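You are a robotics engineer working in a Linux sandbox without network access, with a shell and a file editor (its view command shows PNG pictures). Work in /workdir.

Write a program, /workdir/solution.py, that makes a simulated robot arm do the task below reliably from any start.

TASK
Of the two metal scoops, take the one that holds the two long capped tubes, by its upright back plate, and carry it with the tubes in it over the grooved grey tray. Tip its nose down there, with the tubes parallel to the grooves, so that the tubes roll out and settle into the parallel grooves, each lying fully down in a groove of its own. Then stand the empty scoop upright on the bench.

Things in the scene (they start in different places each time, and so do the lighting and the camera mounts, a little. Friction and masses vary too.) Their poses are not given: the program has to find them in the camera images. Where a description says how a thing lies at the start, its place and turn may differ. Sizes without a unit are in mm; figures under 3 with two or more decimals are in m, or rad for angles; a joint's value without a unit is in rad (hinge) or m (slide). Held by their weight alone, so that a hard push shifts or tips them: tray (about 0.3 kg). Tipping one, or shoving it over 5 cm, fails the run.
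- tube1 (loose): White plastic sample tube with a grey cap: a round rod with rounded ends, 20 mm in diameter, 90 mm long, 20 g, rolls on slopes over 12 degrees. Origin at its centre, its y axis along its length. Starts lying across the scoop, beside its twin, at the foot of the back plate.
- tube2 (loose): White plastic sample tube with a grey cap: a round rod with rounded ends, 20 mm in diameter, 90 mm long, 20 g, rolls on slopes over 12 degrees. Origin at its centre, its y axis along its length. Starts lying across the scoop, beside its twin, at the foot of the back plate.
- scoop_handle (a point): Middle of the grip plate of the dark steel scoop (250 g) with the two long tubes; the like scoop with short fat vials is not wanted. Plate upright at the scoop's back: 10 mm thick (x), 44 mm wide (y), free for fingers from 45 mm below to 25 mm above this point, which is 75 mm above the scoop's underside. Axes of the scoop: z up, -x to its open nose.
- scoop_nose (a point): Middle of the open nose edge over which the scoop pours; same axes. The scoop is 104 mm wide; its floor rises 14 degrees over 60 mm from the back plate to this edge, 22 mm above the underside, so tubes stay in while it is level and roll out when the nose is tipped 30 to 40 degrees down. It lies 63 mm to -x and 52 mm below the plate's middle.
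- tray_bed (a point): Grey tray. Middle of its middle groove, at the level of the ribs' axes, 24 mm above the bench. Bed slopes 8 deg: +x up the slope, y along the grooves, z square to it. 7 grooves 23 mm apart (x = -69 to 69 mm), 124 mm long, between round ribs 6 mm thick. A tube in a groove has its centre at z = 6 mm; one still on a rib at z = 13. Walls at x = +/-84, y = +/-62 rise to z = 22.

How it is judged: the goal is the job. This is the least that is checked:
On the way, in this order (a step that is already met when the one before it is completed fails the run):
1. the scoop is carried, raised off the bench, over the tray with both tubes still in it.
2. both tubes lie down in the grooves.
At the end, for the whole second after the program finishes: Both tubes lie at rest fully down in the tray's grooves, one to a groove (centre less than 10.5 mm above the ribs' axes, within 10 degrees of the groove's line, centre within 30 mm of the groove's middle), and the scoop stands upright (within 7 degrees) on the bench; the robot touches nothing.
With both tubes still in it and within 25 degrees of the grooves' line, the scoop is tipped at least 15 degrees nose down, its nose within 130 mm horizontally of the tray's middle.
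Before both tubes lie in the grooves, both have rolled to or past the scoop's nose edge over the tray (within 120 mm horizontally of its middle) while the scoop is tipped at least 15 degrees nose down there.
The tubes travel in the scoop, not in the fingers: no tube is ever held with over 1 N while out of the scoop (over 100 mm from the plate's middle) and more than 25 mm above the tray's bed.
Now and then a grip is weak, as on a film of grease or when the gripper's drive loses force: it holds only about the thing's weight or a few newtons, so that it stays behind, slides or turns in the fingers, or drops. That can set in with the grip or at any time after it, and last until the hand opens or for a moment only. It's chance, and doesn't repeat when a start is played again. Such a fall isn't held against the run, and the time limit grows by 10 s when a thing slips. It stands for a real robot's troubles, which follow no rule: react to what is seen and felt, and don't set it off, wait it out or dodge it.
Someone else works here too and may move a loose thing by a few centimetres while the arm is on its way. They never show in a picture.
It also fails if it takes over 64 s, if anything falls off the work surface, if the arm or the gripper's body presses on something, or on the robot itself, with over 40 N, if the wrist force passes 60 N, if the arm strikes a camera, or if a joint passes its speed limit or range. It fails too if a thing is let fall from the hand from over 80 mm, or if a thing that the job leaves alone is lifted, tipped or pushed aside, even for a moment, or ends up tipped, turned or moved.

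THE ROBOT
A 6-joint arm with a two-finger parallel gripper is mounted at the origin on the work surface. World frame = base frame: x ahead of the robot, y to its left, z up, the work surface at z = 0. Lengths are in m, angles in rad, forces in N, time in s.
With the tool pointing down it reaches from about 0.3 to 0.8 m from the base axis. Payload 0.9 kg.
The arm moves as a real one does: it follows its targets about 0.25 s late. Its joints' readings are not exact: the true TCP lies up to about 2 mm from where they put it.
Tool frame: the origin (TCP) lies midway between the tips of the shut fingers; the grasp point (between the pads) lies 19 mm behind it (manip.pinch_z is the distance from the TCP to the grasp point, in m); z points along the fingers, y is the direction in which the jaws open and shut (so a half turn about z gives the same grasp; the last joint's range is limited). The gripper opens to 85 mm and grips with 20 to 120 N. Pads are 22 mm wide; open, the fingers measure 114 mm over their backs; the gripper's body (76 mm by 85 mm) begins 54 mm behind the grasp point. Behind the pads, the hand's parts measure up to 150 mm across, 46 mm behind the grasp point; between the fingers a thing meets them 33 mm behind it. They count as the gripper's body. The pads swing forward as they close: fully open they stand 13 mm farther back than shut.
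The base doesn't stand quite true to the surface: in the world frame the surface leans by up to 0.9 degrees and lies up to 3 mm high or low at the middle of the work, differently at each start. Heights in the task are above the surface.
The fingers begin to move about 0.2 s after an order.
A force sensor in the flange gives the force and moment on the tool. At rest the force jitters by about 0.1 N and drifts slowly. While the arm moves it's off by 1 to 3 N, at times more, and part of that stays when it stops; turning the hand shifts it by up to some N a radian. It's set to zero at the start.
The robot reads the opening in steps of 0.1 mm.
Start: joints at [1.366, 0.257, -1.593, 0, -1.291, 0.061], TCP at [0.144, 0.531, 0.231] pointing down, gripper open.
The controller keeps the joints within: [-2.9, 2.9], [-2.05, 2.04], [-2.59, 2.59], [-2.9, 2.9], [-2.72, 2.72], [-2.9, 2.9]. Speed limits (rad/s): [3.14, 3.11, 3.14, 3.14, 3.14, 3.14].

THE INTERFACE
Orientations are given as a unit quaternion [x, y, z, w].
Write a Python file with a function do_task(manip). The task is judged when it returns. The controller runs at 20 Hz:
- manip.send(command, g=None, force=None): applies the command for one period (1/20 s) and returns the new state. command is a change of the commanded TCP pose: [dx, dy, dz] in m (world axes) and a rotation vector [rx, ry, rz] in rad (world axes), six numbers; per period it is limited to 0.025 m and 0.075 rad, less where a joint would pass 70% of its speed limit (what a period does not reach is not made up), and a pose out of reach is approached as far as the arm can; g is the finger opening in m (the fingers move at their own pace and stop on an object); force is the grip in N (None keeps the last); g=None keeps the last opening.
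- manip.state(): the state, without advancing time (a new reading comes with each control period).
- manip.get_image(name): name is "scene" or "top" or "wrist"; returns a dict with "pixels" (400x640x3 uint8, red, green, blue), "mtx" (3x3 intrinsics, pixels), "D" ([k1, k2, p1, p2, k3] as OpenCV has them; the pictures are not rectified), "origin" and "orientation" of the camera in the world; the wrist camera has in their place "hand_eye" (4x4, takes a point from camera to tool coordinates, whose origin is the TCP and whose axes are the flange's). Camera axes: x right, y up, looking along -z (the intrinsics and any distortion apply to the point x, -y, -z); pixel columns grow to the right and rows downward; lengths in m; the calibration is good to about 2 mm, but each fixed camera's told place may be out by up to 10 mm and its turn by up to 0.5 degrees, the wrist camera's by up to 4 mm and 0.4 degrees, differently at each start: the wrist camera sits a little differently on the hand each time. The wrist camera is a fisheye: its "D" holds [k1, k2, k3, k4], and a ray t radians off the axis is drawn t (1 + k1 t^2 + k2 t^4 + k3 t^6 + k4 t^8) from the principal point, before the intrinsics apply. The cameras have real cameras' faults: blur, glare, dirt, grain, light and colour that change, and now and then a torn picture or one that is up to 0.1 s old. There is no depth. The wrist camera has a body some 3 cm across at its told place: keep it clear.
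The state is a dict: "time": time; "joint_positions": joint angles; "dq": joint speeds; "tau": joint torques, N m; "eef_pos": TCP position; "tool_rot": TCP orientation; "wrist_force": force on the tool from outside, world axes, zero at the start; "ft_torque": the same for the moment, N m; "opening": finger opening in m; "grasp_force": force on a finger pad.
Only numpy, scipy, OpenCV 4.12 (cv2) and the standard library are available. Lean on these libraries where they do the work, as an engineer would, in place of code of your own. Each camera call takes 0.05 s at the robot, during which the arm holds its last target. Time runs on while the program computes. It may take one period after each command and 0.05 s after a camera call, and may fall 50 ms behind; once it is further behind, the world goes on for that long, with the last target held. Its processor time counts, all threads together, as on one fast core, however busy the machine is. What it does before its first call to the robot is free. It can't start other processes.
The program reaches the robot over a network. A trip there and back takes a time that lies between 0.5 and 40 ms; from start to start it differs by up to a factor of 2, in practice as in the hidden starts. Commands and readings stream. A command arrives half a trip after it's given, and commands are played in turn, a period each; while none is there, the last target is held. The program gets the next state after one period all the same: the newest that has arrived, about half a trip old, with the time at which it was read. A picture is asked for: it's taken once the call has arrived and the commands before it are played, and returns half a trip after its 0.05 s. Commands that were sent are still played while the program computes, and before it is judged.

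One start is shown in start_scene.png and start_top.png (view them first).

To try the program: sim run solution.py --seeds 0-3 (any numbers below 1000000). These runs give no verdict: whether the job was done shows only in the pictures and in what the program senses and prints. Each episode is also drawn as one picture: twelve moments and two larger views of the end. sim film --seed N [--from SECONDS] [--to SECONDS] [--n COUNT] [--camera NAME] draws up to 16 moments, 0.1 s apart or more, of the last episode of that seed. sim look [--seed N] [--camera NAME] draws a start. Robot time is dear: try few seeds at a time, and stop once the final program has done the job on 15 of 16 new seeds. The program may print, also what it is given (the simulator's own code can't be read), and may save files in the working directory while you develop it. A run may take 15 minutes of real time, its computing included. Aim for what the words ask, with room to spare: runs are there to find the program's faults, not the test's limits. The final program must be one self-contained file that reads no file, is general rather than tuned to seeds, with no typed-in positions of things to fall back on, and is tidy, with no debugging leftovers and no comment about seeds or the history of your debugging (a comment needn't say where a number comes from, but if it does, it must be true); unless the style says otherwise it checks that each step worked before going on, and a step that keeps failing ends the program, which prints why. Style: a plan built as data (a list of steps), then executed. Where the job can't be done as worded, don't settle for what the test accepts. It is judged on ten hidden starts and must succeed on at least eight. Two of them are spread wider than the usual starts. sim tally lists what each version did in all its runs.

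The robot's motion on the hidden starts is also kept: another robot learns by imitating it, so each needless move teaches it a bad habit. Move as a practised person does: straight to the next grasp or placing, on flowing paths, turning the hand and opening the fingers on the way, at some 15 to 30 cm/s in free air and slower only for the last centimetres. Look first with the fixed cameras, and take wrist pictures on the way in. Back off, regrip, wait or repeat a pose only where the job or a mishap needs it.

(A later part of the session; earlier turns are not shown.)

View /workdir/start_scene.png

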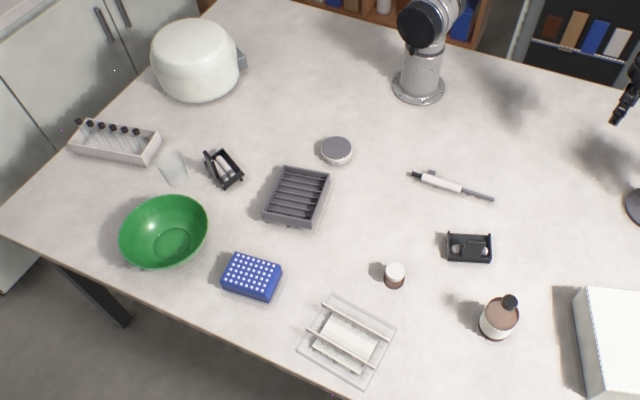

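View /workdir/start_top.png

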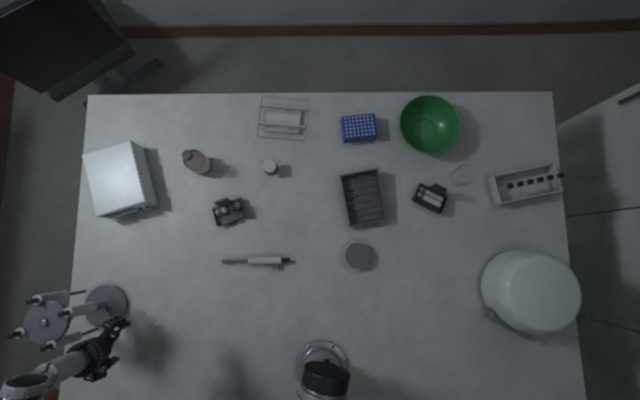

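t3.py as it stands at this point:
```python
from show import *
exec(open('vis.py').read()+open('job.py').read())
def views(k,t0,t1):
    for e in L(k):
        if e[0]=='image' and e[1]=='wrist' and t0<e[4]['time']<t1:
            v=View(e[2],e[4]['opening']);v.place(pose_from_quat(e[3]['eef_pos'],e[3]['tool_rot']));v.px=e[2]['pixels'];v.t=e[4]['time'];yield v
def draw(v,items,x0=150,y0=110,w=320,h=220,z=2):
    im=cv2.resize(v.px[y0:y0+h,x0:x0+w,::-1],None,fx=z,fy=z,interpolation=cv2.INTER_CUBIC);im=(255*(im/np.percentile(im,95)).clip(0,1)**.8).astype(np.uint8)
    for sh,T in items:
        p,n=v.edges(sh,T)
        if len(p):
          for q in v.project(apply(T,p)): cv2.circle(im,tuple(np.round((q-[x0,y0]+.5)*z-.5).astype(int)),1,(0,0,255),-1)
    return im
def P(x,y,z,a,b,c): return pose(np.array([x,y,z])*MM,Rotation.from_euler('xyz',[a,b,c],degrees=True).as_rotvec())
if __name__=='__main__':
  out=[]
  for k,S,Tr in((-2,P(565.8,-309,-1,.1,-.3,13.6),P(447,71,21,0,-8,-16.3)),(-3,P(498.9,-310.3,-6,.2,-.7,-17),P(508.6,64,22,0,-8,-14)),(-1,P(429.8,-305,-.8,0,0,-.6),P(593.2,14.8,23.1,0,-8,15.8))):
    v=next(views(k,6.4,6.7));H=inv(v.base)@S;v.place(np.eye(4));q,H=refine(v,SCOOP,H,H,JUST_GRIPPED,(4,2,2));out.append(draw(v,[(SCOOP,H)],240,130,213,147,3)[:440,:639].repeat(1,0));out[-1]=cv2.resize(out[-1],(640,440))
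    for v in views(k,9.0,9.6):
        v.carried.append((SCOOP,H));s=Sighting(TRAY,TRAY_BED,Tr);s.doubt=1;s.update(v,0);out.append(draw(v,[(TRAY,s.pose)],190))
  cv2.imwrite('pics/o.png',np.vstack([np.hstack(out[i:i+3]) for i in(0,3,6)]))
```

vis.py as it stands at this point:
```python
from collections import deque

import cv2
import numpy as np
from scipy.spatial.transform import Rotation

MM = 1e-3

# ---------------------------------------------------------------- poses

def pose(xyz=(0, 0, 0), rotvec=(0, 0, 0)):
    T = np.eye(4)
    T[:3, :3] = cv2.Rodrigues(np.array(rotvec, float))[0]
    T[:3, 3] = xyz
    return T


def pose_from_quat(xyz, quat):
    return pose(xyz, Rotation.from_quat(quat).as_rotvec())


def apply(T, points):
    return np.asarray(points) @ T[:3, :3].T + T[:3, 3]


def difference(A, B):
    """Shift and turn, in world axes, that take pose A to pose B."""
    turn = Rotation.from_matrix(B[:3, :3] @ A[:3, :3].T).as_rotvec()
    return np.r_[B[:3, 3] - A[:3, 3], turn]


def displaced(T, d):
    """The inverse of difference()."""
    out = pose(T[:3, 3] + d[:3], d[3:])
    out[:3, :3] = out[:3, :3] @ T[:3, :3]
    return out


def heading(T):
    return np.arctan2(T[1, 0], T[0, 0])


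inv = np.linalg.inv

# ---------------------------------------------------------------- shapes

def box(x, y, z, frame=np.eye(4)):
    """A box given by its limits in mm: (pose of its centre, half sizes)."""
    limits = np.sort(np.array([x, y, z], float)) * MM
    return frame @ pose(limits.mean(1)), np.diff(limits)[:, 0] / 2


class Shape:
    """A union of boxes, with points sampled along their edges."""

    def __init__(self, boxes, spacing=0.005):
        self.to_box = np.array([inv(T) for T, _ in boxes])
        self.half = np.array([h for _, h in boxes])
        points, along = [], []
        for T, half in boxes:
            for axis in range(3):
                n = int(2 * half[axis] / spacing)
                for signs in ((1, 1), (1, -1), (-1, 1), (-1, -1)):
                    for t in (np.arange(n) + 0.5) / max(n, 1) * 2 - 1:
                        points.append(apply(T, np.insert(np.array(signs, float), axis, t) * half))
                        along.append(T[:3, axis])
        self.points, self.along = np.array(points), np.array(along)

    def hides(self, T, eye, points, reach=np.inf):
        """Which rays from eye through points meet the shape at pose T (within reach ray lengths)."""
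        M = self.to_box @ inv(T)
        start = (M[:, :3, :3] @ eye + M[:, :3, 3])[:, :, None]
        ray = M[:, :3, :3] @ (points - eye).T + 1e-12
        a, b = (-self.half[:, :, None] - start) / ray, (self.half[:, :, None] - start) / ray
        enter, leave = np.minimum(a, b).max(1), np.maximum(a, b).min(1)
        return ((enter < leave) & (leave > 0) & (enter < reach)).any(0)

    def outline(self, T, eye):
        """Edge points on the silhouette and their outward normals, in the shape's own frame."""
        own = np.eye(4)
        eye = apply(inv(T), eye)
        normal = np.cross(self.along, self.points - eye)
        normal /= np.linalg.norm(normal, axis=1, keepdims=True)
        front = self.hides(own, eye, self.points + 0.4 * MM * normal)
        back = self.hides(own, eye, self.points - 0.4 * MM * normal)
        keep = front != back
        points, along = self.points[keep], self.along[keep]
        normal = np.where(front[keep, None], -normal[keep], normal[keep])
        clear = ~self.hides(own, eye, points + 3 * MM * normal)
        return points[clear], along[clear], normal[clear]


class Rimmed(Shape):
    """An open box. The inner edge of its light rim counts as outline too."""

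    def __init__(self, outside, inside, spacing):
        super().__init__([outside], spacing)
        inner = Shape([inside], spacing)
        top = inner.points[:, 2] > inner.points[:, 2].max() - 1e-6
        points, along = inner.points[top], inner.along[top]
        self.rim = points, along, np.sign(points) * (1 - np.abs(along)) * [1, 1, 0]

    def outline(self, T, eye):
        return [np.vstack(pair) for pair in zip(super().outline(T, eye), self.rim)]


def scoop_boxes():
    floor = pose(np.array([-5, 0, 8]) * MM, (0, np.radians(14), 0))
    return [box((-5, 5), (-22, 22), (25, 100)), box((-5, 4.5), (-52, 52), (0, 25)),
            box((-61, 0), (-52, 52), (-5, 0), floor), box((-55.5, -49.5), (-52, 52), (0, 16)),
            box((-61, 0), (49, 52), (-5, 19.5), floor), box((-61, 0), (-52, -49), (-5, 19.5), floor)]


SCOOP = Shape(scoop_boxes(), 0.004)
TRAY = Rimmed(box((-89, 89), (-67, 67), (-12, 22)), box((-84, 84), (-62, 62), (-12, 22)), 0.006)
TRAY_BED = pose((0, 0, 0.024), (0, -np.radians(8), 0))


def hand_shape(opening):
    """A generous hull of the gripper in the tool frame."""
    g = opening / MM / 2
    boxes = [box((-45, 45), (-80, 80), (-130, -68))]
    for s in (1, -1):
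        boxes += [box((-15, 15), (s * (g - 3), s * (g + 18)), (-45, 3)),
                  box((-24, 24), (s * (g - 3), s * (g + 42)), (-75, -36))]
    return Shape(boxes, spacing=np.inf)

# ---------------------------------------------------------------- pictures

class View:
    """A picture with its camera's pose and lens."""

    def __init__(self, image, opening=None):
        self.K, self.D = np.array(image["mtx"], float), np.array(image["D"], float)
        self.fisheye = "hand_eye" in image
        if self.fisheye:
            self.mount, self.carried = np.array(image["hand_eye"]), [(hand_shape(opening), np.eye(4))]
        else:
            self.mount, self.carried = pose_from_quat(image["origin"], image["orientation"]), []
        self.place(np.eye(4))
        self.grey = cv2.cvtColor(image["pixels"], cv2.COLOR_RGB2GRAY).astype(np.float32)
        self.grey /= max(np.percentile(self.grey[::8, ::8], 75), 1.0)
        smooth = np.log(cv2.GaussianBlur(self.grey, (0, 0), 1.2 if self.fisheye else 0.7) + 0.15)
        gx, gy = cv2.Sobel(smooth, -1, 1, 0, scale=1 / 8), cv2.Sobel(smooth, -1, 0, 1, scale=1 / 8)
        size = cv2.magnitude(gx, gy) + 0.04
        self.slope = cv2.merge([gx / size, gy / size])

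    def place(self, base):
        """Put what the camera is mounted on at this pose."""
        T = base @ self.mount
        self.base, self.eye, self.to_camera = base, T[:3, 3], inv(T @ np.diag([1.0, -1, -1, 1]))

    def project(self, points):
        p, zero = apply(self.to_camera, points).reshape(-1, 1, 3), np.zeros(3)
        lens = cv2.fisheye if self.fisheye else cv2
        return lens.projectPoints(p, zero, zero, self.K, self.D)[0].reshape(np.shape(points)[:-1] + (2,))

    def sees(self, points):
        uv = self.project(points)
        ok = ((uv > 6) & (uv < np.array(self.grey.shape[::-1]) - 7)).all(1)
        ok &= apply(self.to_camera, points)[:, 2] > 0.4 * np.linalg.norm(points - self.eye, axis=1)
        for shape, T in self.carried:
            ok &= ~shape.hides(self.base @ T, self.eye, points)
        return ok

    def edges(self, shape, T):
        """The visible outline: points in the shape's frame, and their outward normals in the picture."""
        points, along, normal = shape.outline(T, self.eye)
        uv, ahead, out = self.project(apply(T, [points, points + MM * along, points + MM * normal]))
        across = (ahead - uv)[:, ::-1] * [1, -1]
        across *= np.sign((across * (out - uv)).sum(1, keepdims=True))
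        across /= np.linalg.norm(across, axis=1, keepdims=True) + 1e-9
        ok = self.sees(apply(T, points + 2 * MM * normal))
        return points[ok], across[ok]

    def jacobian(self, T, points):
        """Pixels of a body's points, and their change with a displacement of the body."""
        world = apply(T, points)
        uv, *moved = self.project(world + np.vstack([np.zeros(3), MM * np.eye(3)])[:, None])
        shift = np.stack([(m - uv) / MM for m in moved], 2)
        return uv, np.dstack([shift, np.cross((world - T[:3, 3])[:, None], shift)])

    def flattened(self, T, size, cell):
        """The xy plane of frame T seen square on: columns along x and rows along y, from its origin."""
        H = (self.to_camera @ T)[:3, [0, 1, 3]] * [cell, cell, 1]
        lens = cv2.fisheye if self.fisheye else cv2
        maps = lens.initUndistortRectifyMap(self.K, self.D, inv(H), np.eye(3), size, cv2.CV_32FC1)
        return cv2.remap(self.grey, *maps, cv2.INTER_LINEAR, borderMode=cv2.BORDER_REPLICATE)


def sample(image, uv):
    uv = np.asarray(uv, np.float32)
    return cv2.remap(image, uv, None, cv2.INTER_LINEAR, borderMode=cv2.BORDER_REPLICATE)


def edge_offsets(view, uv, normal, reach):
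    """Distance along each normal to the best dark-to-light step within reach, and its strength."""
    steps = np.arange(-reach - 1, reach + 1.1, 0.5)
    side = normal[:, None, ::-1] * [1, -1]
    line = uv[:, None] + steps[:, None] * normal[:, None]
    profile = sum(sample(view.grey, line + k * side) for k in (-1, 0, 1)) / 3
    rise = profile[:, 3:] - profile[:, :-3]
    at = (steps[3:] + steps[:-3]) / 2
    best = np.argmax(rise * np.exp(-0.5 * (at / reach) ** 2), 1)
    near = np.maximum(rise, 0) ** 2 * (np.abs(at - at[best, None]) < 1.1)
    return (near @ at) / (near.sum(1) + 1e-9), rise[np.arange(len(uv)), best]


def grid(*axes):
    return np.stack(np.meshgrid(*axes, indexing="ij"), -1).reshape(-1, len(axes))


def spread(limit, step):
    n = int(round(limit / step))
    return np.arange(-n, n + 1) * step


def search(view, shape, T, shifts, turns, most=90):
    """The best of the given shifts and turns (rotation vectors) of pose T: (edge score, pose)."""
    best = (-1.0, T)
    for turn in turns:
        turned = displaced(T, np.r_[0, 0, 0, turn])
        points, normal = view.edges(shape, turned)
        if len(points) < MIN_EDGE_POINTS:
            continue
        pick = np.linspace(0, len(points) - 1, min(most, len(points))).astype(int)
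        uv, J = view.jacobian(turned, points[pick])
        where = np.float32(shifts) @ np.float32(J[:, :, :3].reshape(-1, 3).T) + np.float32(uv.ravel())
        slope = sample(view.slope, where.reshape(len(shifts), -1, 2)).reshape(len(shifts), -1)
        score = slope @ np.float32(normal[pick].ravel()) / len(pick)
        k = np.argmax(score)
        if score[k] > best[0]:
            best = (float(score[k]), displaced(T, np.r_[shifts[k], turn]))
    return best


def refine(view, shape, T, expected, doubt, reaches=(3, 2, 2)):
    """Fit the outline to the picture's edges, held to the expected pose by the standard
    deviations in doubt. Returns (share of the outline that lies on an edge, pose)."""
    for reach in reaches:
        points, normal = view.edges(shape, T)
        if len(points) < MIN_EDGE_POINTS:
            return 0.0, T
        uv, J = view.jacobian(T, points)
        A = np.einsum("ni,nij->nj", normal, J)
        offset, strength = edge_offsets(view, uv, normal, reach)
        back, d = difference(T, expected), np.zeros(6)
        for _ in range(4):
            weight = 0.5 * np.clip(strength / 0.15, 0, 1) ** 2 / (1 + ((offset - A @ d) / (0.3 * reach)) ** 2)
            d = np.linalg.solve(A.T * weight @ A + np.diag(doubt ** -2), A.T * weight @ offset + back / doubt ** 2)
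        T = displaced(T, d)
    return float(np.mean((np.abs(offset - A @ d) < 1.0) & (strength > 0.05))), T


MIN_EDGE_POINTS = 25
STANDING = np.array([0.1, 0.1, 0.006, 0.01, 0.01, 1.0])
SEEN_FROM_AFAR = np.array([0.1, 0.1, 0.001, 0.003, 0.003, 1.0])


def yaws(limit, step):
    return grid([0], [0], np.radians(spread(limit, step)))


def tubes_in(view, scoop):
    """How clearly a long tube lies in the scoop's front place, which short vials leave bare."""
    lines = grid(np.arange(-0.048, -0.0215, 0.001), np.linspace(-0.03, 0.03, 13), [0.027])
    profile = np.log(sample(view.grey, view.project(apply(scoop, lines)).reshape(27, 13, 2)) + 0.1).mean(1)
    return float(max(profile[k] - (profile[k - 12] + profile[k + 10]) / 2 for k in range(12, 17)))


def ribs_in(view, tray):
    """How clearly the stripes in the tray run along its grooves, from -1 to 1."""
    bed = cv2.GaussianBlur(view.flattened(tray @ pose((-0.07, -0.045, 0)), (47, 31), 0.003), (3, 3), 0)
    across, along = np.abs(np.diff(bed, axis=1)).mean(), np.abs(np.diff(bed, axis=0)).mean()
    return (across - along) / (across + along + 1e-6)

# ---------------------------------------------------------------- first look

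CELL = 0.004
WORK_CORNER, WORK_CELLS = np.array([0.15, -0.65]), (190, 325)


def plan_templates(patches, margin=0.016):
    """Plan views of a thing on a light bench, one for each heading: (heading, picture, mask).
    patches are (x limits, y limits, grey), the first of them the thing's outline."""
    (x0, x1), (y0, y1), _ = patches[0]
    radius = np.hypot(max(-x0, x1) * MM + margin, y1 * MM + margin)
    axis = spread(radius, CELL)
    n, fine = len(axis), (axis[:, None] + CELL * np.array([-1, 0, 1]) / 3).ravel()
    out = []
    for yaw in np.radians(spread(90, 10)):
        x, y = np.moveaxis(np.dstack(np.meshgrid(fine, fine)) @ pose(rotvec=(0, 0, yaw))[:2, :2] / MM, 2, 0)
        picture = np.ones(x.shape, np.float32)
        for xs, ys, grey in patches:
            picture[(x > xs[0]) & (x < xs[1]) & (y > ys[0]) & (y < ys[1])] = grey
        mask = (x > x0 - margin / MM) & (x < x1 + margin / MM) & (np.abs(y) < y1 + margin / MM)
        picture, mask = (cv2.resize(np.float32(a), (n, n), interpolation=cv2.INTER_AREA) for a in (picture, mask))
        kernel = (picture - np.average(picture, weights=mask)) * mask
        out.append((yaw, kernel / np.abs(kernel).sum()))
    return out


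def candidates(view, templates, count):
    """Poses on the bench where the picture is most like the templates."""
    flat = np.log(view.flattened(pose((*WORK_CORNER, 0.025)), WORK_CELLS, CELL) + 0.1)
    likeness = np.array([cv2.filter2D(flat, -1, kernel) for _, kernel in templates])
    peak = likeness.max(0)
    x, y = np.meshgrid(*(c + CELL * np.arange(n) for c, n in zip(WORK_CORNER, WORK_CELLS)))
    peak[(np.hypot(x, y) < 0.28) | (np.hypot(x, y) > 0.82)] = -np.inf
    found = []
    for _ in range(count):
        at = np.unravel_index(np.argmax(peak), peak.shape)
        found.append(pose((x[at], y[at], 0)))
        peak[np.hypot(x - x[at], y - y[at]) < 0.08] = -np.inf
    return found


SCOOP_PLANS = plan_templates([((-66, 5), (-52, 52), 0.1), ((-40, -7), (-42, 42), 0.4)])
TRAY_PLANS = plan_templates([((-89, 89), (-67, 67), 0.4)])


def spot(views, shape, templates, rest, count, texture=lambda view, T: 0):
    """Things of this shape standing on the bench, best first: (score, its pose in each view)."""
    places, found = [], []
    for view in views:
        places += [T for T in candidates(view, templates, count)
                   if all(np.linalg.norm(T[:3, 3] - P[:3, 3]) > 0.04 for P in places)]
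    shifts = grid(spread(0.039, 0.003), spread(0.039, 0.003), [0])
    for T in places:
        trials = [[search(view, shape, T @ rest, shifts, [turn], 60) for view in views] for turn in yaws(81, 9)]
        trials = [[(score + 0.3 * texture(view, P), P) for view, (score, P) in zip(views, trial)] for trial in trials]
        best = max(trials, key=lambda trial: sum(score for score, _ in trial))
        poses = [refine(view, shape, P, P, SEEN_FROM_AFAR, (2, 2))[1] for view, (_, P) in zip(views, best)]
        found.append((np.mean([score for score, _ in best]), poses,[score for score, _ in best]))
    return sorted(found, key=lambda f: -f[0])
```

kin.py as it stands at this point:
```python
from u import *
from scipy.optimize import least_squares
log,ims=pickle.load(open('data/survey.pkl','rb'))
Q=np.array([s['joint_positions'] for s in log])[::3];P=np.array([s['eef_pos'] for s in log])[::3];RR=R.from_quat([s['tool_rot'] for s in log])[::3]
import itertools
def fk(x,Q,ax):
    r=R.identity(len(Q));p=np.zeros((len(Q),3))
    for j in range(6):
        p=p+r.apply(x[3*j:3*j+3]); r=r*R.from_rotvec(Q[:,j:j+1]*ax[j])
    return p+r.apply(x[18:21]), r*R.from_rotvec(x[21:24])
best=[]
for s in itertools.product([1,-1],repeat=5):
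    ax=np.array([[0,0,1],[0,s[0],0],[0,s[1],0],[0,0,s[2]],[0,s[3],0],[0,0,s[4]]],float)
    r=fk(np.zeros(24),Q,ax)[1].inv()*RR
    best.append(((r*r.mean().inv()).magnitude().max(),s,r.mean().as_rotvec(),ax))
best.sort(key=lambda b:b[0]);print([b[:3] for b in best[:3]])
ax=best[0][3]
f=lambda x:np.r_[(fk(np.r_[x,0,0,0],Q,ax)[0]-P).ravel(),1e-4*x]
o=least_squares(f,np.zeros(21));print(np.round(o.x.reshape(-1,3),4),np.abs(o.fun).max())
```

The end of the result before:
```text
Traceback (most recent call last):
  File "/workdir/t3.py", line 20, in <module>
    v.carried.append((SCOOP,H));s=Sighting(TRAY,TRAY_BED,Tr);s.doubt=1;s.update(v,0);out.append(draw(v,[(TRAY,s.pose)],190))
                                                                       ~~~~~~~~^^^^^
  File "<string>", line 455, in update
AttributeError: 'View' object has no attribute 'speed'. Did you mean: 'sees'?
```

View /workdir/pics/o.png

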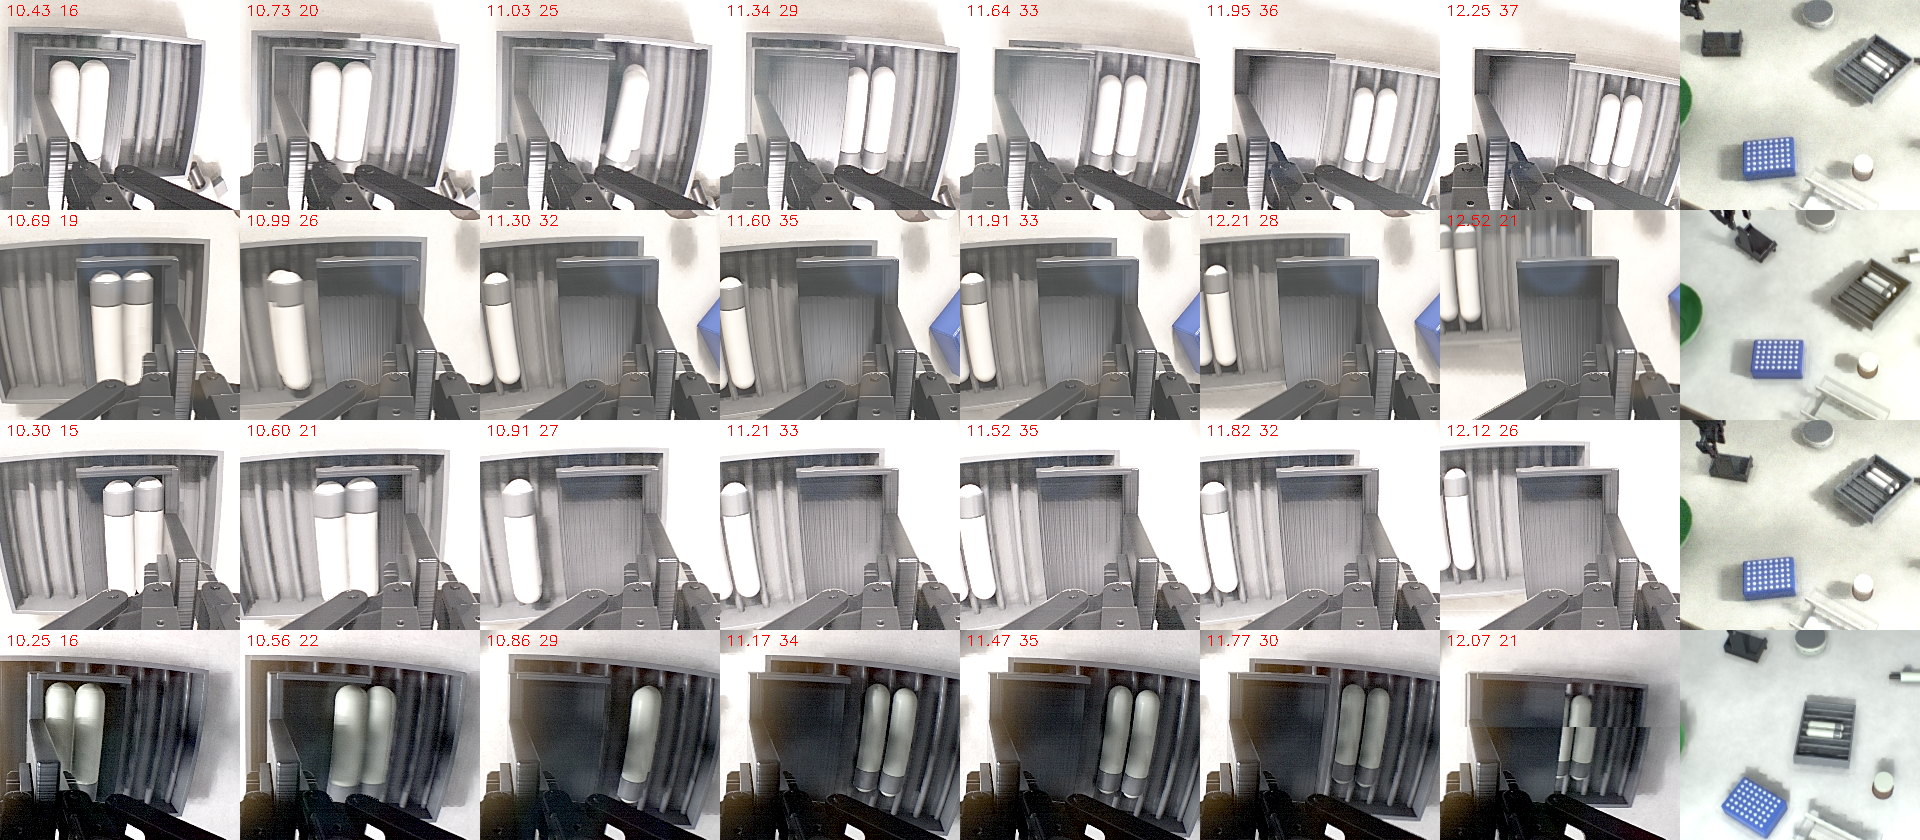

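```bash
cd /workdir; sed -i "s/v.px=e\[2\]\['pixels'\];/v.px=e[2]['pixels'];v.speed=0;/" t3.py; python3 t3.py
```

View /workdir/pics/o.png

```text
0.00 tray 0.81 n111 v0.00 (449.9 71.3 21.5 | 0.0 -8.0 -16.3) tool (489.8 44.9 133.9 | 179.2 -0.2 74.7)
0.00 tray 0.72 n134 v0.00 (450.1 69.6 22.5 | -0.5 -8.0 -16.2) tool (481.7 64.2 123.5 | 175.7 -0.2 73.3)
0.00 tray 1.00 n109 v0.00 (508.6 64.7 22.3 | 0.1 -8.0 -14.0) tool (534.0 50.7 133.9 | 179.6 -0.2 75.7)
0.00 tray 0.77 n99 v0.00 (508.8 62.5 21.2 | -0.4 -8.0 -14.0) tool (535.6 69.5 121.2 | 176.3 -0.0 75.9)
0.00 tray 0.75 n95 v0.00 (593.4 15.4 23.0 | 0.4 -7.9 15.6) tool (619.2 5.6 134.6 | -179.4 -0.2 -75.2)
0.00 tray 0.99 n136 v0.00 (593.2 14.8 23.1 | 0.1 -8.0 15.8) tool (628.9 25.9 121.0 | -176.3 -0.0 -74.3)
```

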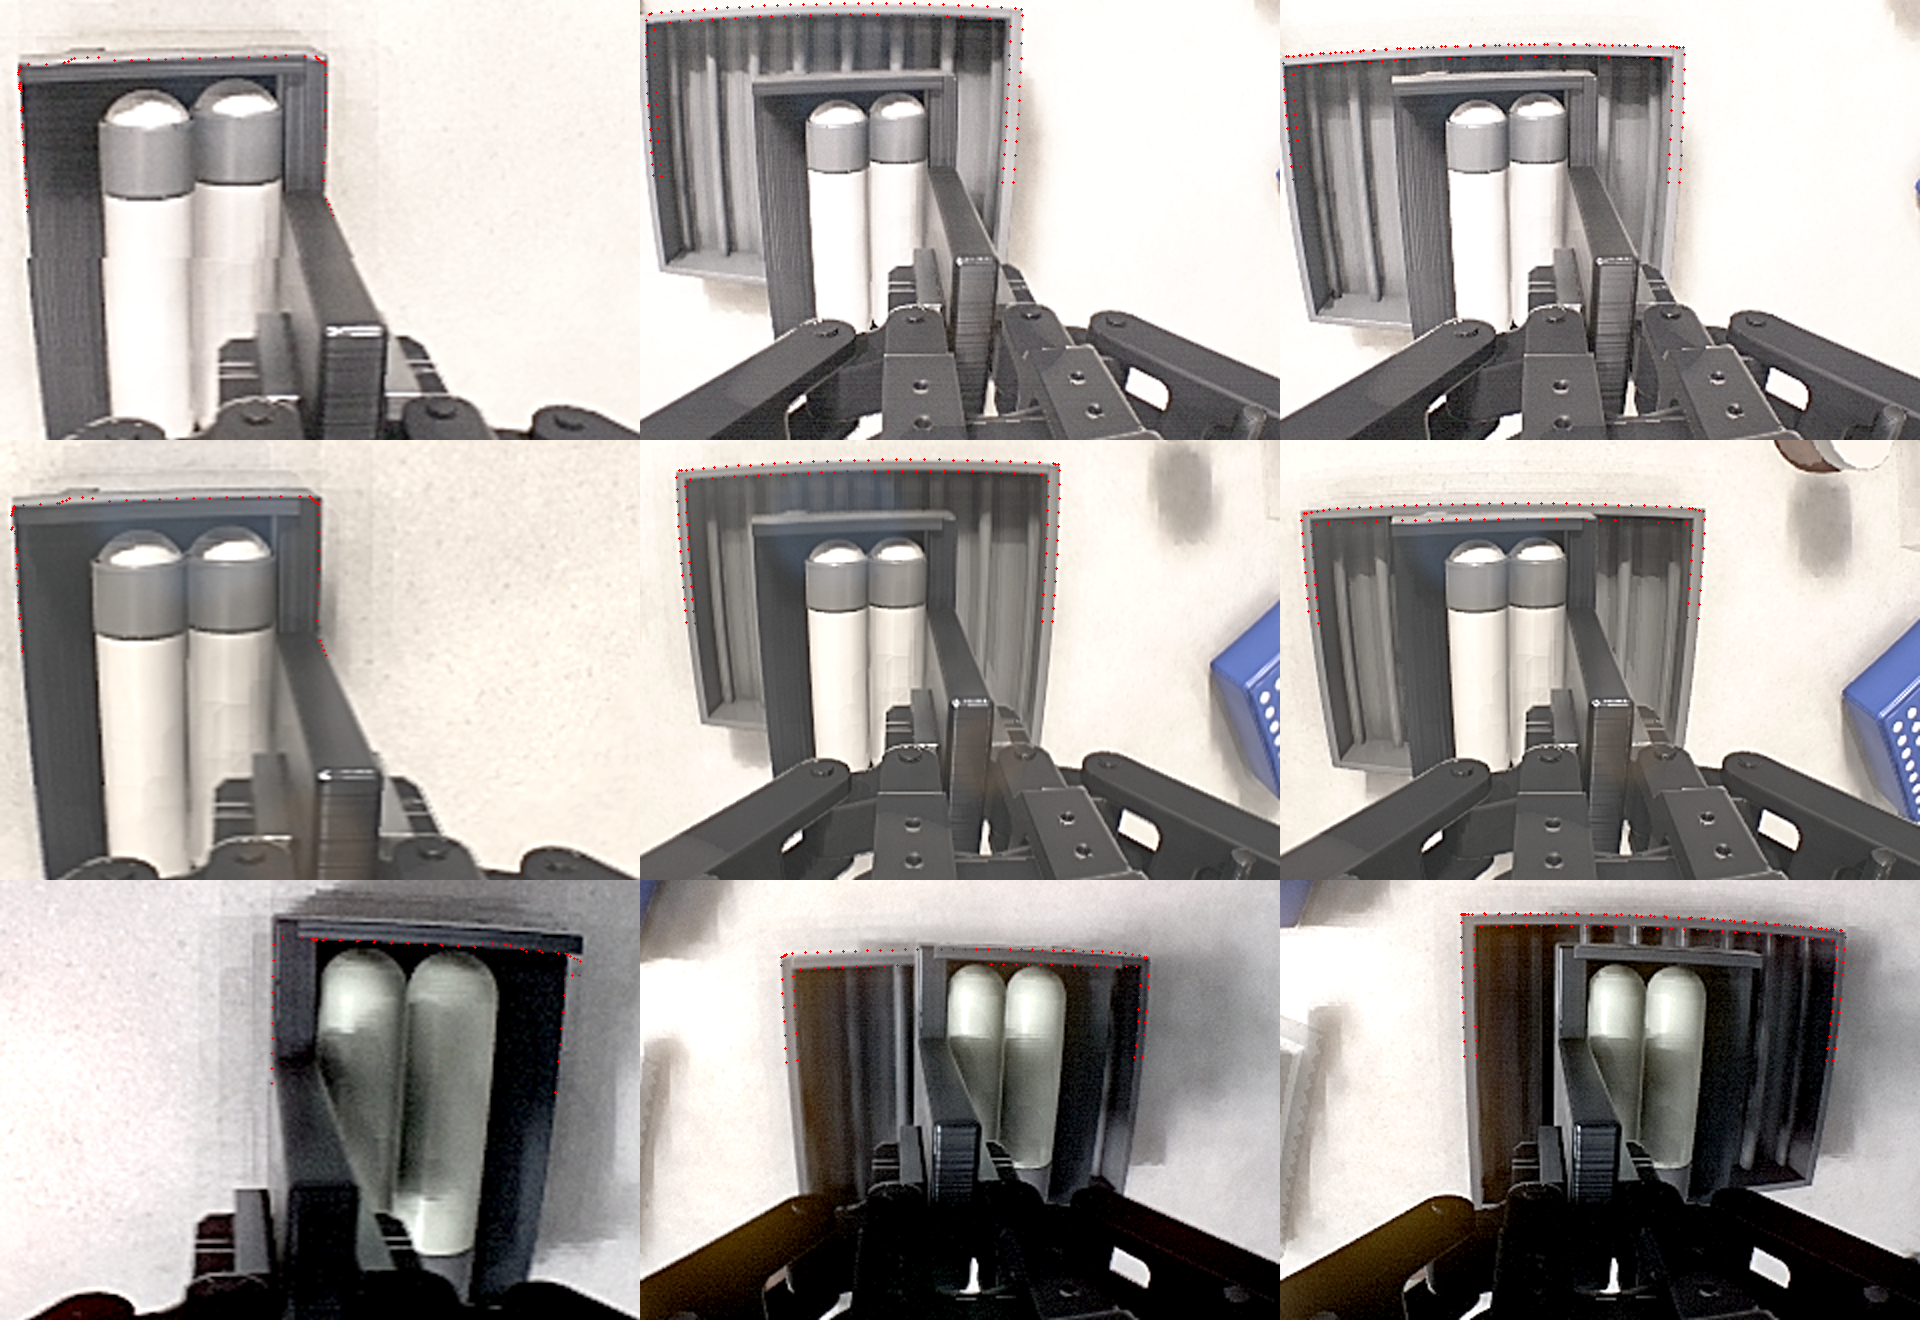

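```bash
cd /workdir; python3 - <<'E'
s=open('vis.py').read()
a=s.index("    boxes = [box((-45, 45)");b=s.index("    return Shape(boxes, spacing=np.inf)")
s=s[:a]+'''    boxes = [box((-21, 21), (-75, 75), (-130, -66))]
    for s in (1, -1):
        boxes += [box((-14, 14), (s * (g - 3), s * (g + 17)), (-45, 2)),
                  box((-19, 19), (s * (g - 3), s * (g + 42)), (-70, -42))]
'''+s[b:]
open('vis.py','w').write(s)
E
cat > sf2.py <<'E'
from t3 import *
from scipy.optimize import least_squares
log,ims=pickle.load(open('data/survey.pkl','rb'))
V=[]
for im,s in ims[5:]:
    v=View(im,s['opening']);v.place(pose_from_quat(s['eef_pos'],s['tool_rot']));v.px=im['pixels'];V.append((v,P(564,-305,-1,0,0,13.6)))
for k,S in((-2,P(565.8,-309,-1,.1,-.3,13.6)),(-3,P(498.9,-310.3,-6,.2,-.7,-17)),(-1,P(429.8,-305,-.8,0,0,-.6))):
    V+=[(v,S) for v in views(k,4.5,5.55)][:3]
def fit(v,T):
    _, T = search(v, SCOOP, T, grid(spread(0.012, 0.001), spread(0.012, 0.001), spread(0.009, 0.003)), yaws(2, 2))
    return refine(v,SCOOP,T,upright(T),STANDING)[1]
Ts=[fit(v,T) for v,T in V]
def scoop(p):
    F=pose(np.array([-5,0,8])*MM,(0,np.radians(14),0))
    b=[box((-5,5),(-22,22),(p['bz'],100)),box((p['nose'],0),(-p['w'],p['w']),(-p['ft'],0),F),
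       box((-5,p['bx']),(-p['bw'],p['bw']),(0,p['bz'])),box((p['f0'],p['f1']),(-p['fw'],p['fw']),(0,16))]
    for s in(1,-1): b.append(box((p['wn'],0),(s*49,s*p['w']),(-p['wb'],p['wh']),F))
    return b
P0=dict(bz=25,nose=-60,w=52,ft=4,bx=5,bw=52,f0=-55,f1=-49,fw=52,wh=19,wn=-60,wb=4);keys=list(P0);x0=np.array([P0[k] for k in keys],float);x=x0.copy()
for reach in(3,2,2,2,2):
    b=scoop(dict(zip(keys,x)));sh=Shape(b,.003);unit=[apply(inv(T),Shape([(T,h)],.003).points)/h for T,h in b]
    allp=lambda y:np.vstack([apply(B,u*h) for (B,h),u in zip(scoop(dict(zip(keys,y))),unit)])
    dP=np.stack([allp(x+e)-allp(x) for e in np.eye(len(x))],2)
    n=len(x)+6*len(V);A=[];r=[]
    for i,((v,_),T) in enumerate(zip(V,Ts)):
        pts,nr=v.edges(sh,T);idx=[np.argmin(((sh.points-q)**2).sum(1)) for q in pts]
        uv,J=v.jacobian(T,pts);a=np.einsum('ni,nij->nj',nr,J);d,st=edge_offsets(v,uv,nr,reach)
        M=np.zeros((len(pts),n));M[:,:len(x)]=np.einsum('nj,njk->nk',a[:,:3]@T[:3,:3],dP[idx]);M[:,len(x)+6*i:len(x)+6*i+6]=a*MM
        A.append(M[st>.1]);r.append(d[st>.1])
    A=np.vstack(A);r=np.concatenate(r);pw=np.r_[np.full(len(x),.5),np.tile([.01,.01,.1,.1,.1,.01],len(V))];d=np.zeros(n)
    for _ in range(8):
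        w=1/(1+((r-A@d)/.5)**2);d=np.linalg.solve(A.T*w@A+np.diag(pw**2),A.T*w@r+pw**2*np.r_[x0-x,np.zeros(6*len(V))])
    x+=d[:len(x)];Ts=[displaced(T,e*MM) for T,e in zip(Ts,d[len(x):].reshape(-1,6))];print(np.median(abs(r-A@d)))
print(dict(zip(keys,x.round(1).tolist())))
for T in Ts: print(fmt(T))
out=[]
for (v,_),T in zip(V,Ts):
    c=v.project(apply(T,[[-.02,0,.04]]))[0].astype(int);out.append(draw(v,[(sh,T)],c[0]-80,c[1]-70,160,130,3))
cv2.imwrite('pics/o.png',np.vstack([np.hstack(out[i:i+4]) for i in(0,4,8,12)]))
E
python3 sf2.py
```

View /workdir/pics/o.png

```text
0.16973220154553031
0.16363182490788442
0.15960160720242236
0.15821649154160952
0.15525607481246134
{'bz': 24.2, 'nose': -62.1, 'w': 53.1, 'ft': 4.9, 'bx': 5.2, 'bw': 53.1, 'f0': -57.6, 'f1': -48.3, 'fw': 51.8, 'wh': 19.3, 'wn': -62.0, 'wb': 5.0}
(564.1 -311.3 -10.8 | 0.3 0.3 13.7)
(564.0 -310.7 -8.5 | 0.4 0.2 13.6)
(566.9 -309.5 -3.2 | 0.6 0.4 13.6)
(565.8 -306.4 -8.3 | 0.2 0.8 13.4)
(562.3 -317.7 -5.5 | -0.1 0.9 13.9)
(557.7 -305.9 -9.3 | 0.5 -0.0 13.5)
(556.4 -305.5 -3.5 | 0.8 -0.4 13.4)
(566.7 -312.0 -10.5 | 0.0 0.5 13.8)
(566.1 -310.7 -7.7 | 0.2 0.4 13.7)
(566.0 -310.3 -7.0 | 0.4 0.4 13.7)
(498.1 -313.0 -12.8 | 0.3 -0.1 -17.0)
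(498.0 -312.2 -13.6 | 0.8 0.1 -17.0)
(498.3 -311.6 -13.0 | 1.0 0.0 -17.0)
(430.6 -313.2 -16.8 | -0.8 0.3 -1.4)
(428.8 -304.0 -7.5 | 0.7 -0.2 -0.4)
(429.1 -307.9 -4.7 | 0.1 0.7 -0.3)
```

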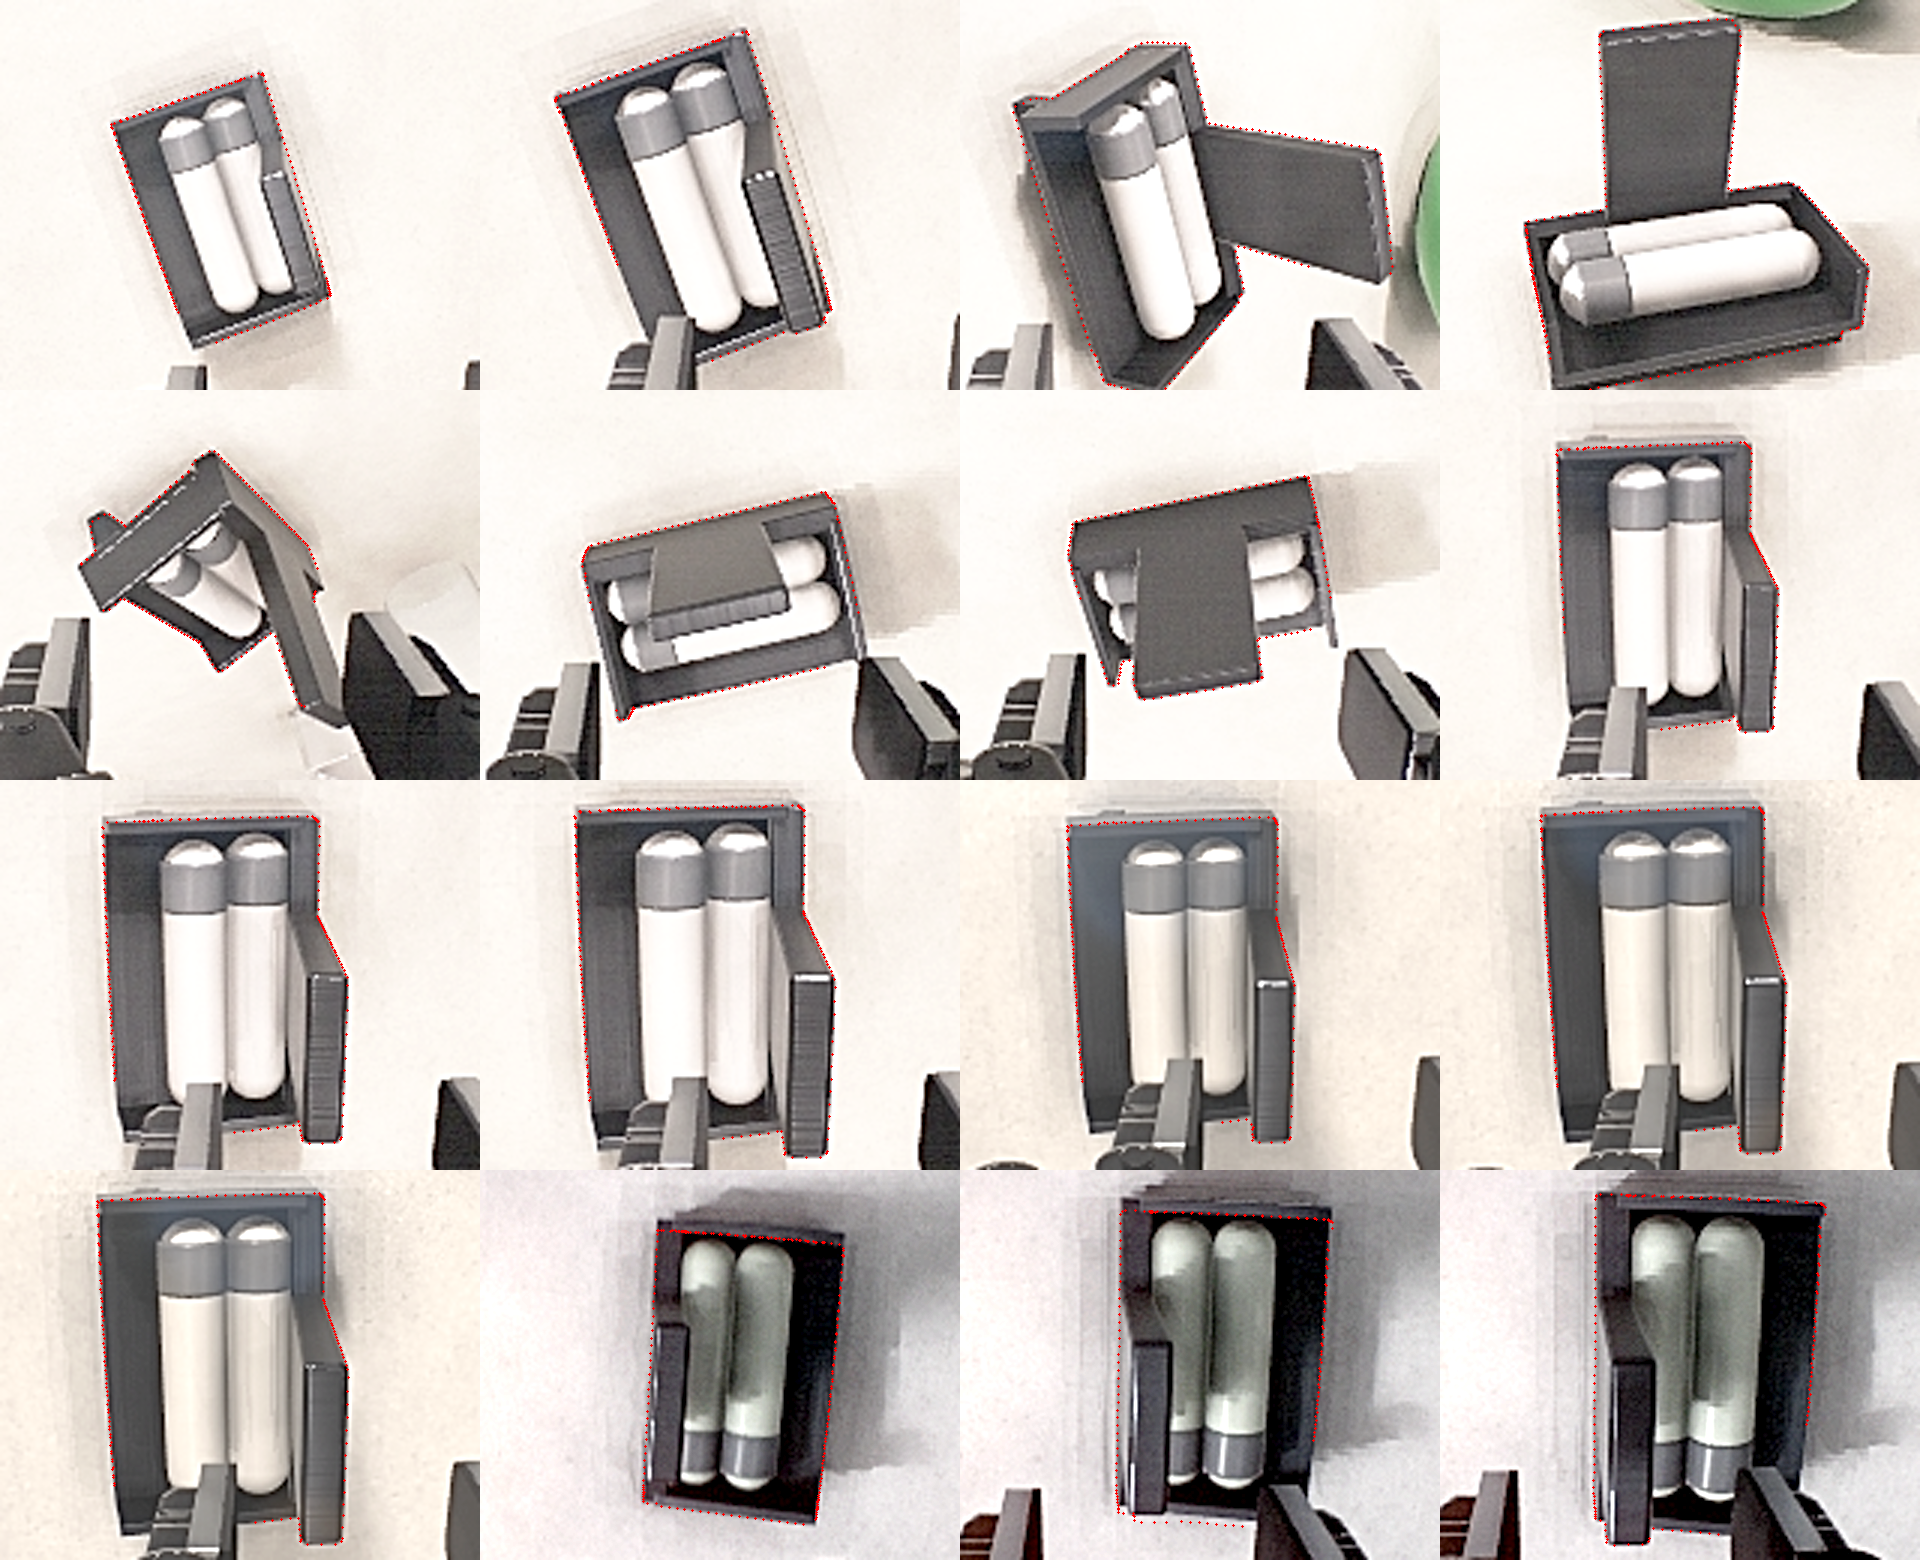

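```bash
cd /workdir; python3 - <<'E'
s=open('vis.py').read()
s=s.replace("(25, 100)), box((-5, 4.5), (-52, 52), (0, 25))","(24, 100)), box((-5, 5), (-52, 52), (0, 24))").replace("(-55.5, -49.5), (-52, 52)","(-56, -48), (-51, 51)").replace("(-5, 19.5)","(-5, 19)").replace("(-61, 0)","(-60.5, 0)")
s=s.replace("1.2 if self.fisheye else 0.7) + 0.15)","1.2 if self.fisheye else 0.7) + LOGOFF[self.fisheye])").replace("MM = 1e-3\n","MM = 1e-3\nLOGOFF=[.15,.15]\n")
open('vis.py','w').write(s)
E
cat > t4.py <<'E'
from t3 import *
import t3
cases=((-2,P(565.8,-309,-1,.1,-.3,13.6),P(450,70,21,0,-8,-16.3)),(-3,P(498.9,-310.3,-6,.2,-.7,-17),P(508.6,64,22,0,-8,-14)),(-1,P(429.8,-305,-.8,0,0,-.6),P(593.2,14.8,23.1,0,-8,15.8)))
for off in (.15,.5,1.):
  LOGOFF[1]=off;print('OFF',off)
  for k,S,Tr in cases:
    for v in views(k,4.4,5.7): s=Sighting(SCOOP,np.eye(4),S@pose((.01,.012,0),(0,0,.04)));s.update(v,v.t)
    v=next(views(k,6.4,6.7));H=inv(v.base)@S
    for v in views(k,8.7,10.1):
        v.carried.append((SCOOP,H));s=Sighting(TRAY,TRAY_BED,Tr@pose((.01,.012,0),(0,0,.04)));s.update(v,v.t)
E
python3 t4.py | cut -d' ' -f1-12
```

```text
OFF 0.15
4.68 scoop 0.95 n115 v0.00 (565.9 -310.3 -3.6 | -0.1 0.1 14.0)
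4.99 scoop 0.97 n156 v0.00 (565.3 -309.3 -1.4 | 0.0 0.1 13.7)
5.29 scoop 0.94 n162 v0.00 (565.2 -309.0 -1.1 | 0.1 0.1 13.7)
5.60 scoop 0.96 n155 v0.00 (565.5 -309.0 -6.5 | 0.2 -0.0 13.7)
8.78 tray 0.67 n165 v0.00 (444.6 77.5 19.1 | 0.1 -7.8 -16.1)
9.08 tray 0.85 n149 v0.00 (444.1 73.2 18.1 | 0.2 -8.0 -16.2)
9.38 tray 0.80 n162 v0.00 (448.2 70.2 28.1 | -0.4 -8.0 -16.2)
9.69 tray 0.81 n161 v0.00 (448.0 70.2 28.4 | -0.5 -8.0 -16.2)
9.99 tray 0.81 n155 v0.00 (447.9 70.3 28.2 | -0.4 -8.0 -16.1)
4.67 scoop 0.95 n142 v0.00 (498.5 -311.2 -5.5 | 0.1 -0.3 -16.9)
4.97 scoop 0.99 n145 v0.00 (498.4 -310.6 -6.3 | 0.2 -0.3 -16.9)
5.28 scoop 1.00 n164 v0.00 (498.5 -310.0 -6.7 | 0.1 -0.2 -16.8)
5.58 scoop 0.99 n158 v0.00 (498.5 -310.0 -6.1 | 0.3 -0.3 -16.9)
8.87 tray 0.76 n167 v0.00 (508.7 66.1 21.9 | 0.1 -8.1 -13.8)
9.18 tray 1.00 n143 v0.00 (508.7 64.9 22.0 | 0.3 -8.0 -13.9)
9.47 tray 0.82 n134 v0.00 (508.9 62.5 20.7 | -0.1 -8.0 -13.9)
9.78 tray 0.81 n130 v0.00 (507.9 62.2 22.5 | 0.2 -8.0 -14.0)
10.08 tray 0.79 n131 v0.00 (508.1 63.3 22.9 | -0.4 -8.0 -14.0)
4.59 scoop 0.96 n154 v0.00 (431.0 -314.2 -9.0 | -0.2 0.0 -1.5)
4.90 scoop 0.85 n151 v0.00 (429.4 -305.6 -0.3 | 0.0 0.0 -0.3)
5.20 scoop 0.91 n129 v0.00 (429.5 -309.5 0.7 | 0.2 -0.2 -0.6)
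5.50 scoop 0.96 n123 v0.00 (429.5 -309.4 0.8 | 0.1 0.2 -0.5)
8.73 tray 0.77 n60 v0.00 (592.9 14.5 22.5 | 0.2 -8.0 16.5)
9.04 tray 0.79 n120 v0.00 (593.1 15.5 23.0 | 0.4 -7.9 15.8)
9.34 tray 0.99 n164 v0.00 (593.2 14.8 23.2 | 0.1 -7.9 15.8)
9.64 tray 0.90 n134 v0.00 (594.6 14.9 17.3 | 0.2 -8.0 15.8)
9.95 tray 0.86 n133 v0.00 (594.6 15.0 18.2 | 0.1 -8.0 15.8)
OFF 0.5
4.68 scoop 0.95 n115 v0.00 (565.9 -310.3 -3.6 | -0.1 0.1 14.0)
4.99 scoop 0.97 n156 v0.00 (565.3 -309.3 -1.4 | 0.0 0.1 13.7)
5.29 scoop 0.94 n162 v0.00 (565.2 -309.0 -1.1 | 0.1 0.1 13.7)
5.60 scoop 0.96 n155 v0.00 (565.5 -309.0 -6.5 | 0.2 -0.0 13.7)
8.78 tray 0.67 n165 v0.00 (444.6 77.5 19.1 | 0.1 -7.8 -16.1)
9.08 tray 0.85 n149 v0.00 (444.1 73.2 18.1 | 0.2 -8.0 -16.2)
9.38 tray 0.80 n162 v0.00 (448.2 70.2 28.1 | -0.4 -8.0 -16.2)
9.69 tray 0.81 n161 v0.00 (448.0 70.2 28.4 | -0.5 -8.0 -16.2)
9.99 tray 0.81 n155 v0.00 (447.9 70.3 28.2 | -0.4 -8.0 -16.1)
4.67 scoop 0.95 n142 v0.00 (498.5 -311.2 -5.5 | 0.1 -0.3 -16.9)
4.97 scoop 0.99 n145 v0.00 (498.4 -310.6 -6.3 | 0.2 -0.3 -16.9)
5.28 scoop 1.00 n164 v0.00 (498.5 -310.0 -6.7 | 0.1 -0.2 -16.8)
5.58 scoop 0.99 n158 v0.00 (498.5 -310.0 -6.1 | 0.3 -0.3 -16.9)
8.87 tray 0.76 n167 v0.00 (508.7 66.1 21.9 | 0.1 -8.1 -13.8)
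9.18 tray 1.00 n143 v0.00 (508.7 64.9 22.0 | 0.3 -8.0 -13.9)
9.47 tray 0.82 n134 v0.00 (508.9 62.5 20.7 | -0.1 -8.0 -13.9)
9.78 tray 0.81 n130 v0.00 (507.9 62.2 22.5 | 0.2 -8.0 -14.0)
10.08 tray 0.79 n131 v0.00 (508.1 63.3 22.9 | -0.4 -8.0 -14.0)
4.59 scoop 0.96 n154 v0.00 (431.0 -314.2 -9.0 | -0.2 0.0 -1.5)
4.90 scoop 0.85 n151 v0.00 (429.4 -305.6 -0.3 | 0.0 0.0 -0.3)
5.20 scoop 0.91 n129 v0.00 (429.5 -309.5 0.7 | 0.2 -0.2 -0.6)
5.50 scoop 0.96 n123 v0.00 (429.5 -309.4 0.8 | 0.1 0.2 -0.5)
8.73 tray 0.77 n60 v0.00 (592.9 14.5 22.5 | 0.2 -8.0 16.5)
9.04 tray 0.79 n120 v0.00 (593.1 15.5 23.0 | 0.4 -7.9 15.8)
9.34 tray 0.99 n164 v0.00 (593.2 14.8 23.2 | 0.1 -7.9 15.8)
9.64 tray 0.90 n134 v0.00 (594.6 14.9 17.3 | 0.2 -8.0 15.8)
9.95 tray 0.84 n167 v0.00 (597.4 15.5 9.0 | -0.1 -8.1 15.8)
OFF 1.0
4.68 scoop 0.96 n115 v0.00 (565.9 -310.3 -3.6 | -0.1 0.1 14.0)
4.99 scoop 0.97 n156 v0.00 (565.3 -309.3 -1.4 | 0.0 0.1 13.7)
5.29 scoop 0.94 n162 v0.00 (565.2 -309.0 -1.1 | 0.1 0.1 13.7)
5.60 scoop 0.96 n155 v0.00 (565.5 -309.0 -6.5 | 0.2 -0.0 13.7)
8.78 tray 0.67 n165 v0.00 (444.6 77.5 19.1 | 0.1 -7.8 -16.1)
9.08 tray 0.85 n149 v0.00 (444.1 73.2 18.1 | 0.2 -8.0 -16.2)
9.38 tray 0.80 n162 v0.00 (448.2 70.2 28.1 | -0.4 -8.0 -16.2)
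9.69 tray 0.81 n161 v0.00 (448.0 70.2 28.4 | -0.5 -8.0 -16.2)
9.99 tray 0.81 n155 v0.00 (447.9 70.3 28.2 | -0.4 -8.0 -16.1)
4.67 scoop 0.95 n142 v0.00 (498.5 -311.2 -5.5 | 0.1 -0.3 -16.9)
4.97 scoop 0.99 n145 v0.00 (498.4 -310.6 -6.3 | 0.2 -0.3 -16.9)
5.28 scoop 1.00 n164 v0.00 (498.5 -310.0 -6.7 | 0.1 -0.2 -16.8)
5.58 scoop 0.99 n158 v0.00 (498.5 -310.0 -6.1 | 0.3 -0.3 -16.9)
8.87 tray 0.76 n167 v0.00 (508.7 66.1 21.9 | 0.1 -8.1 -13.8)
9.18 tray 1.00 n143 v0.00 (508.7 64.9 22.0 | 0.3 -8.0 -13.9)
9.47 tray 0.82 n134 v0.00 (508.9 62.5 20.7 | -0.1 -8.0 -13.9)
9.78 tray 0.81 n130 v0.00 (507.9 62.2 22.5 | 0.2 -8.0 -14.0)
10.08 tray 0.79 n131 v0.00 (508.1 63.3 22.9 | -0.4 -8.0 -14.0)
4.59 scoop 0.96 n154 v0.00 (431.0 -314.2 -9.0 | -0.2 0.0 -1.5)
4.90 scoop 0.85 n151 v0.00 (429.4 -305.6 -0.3 | 0.0 0.0 -0.3)
5.20 scoop 0.91 n129 v0.00 (429.5 -309.5 0.6 | 0.2 -0.2 -0.6)
5.50 scoop 0.96 n123 v0.00 (429.5 -309.4 0.8 | 0.1 0.2 -0.5)
8.73 tray 0.75 n60 v0.00 (592.9 14.5 22.5 | 0.1 -8.0 16.5)
9.04 tray 0.79 n120 v0.00 (593.1 15.5 23.0 | 0.4 -7.9 15.8)
9.34 tray 0.99 n164 v0.00 (593.2 14.8 23.2 | 0.1 -7.9 15.8)
9.64 tray 0.90 n134 v0.00 (594.6 14.9 17.3 | 0.2 -8.0 15.8)
9.95 tray 0.97 n130 v0.00 (592.9 14.5 24.0 | 0.2 -7.9 15.9)
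```

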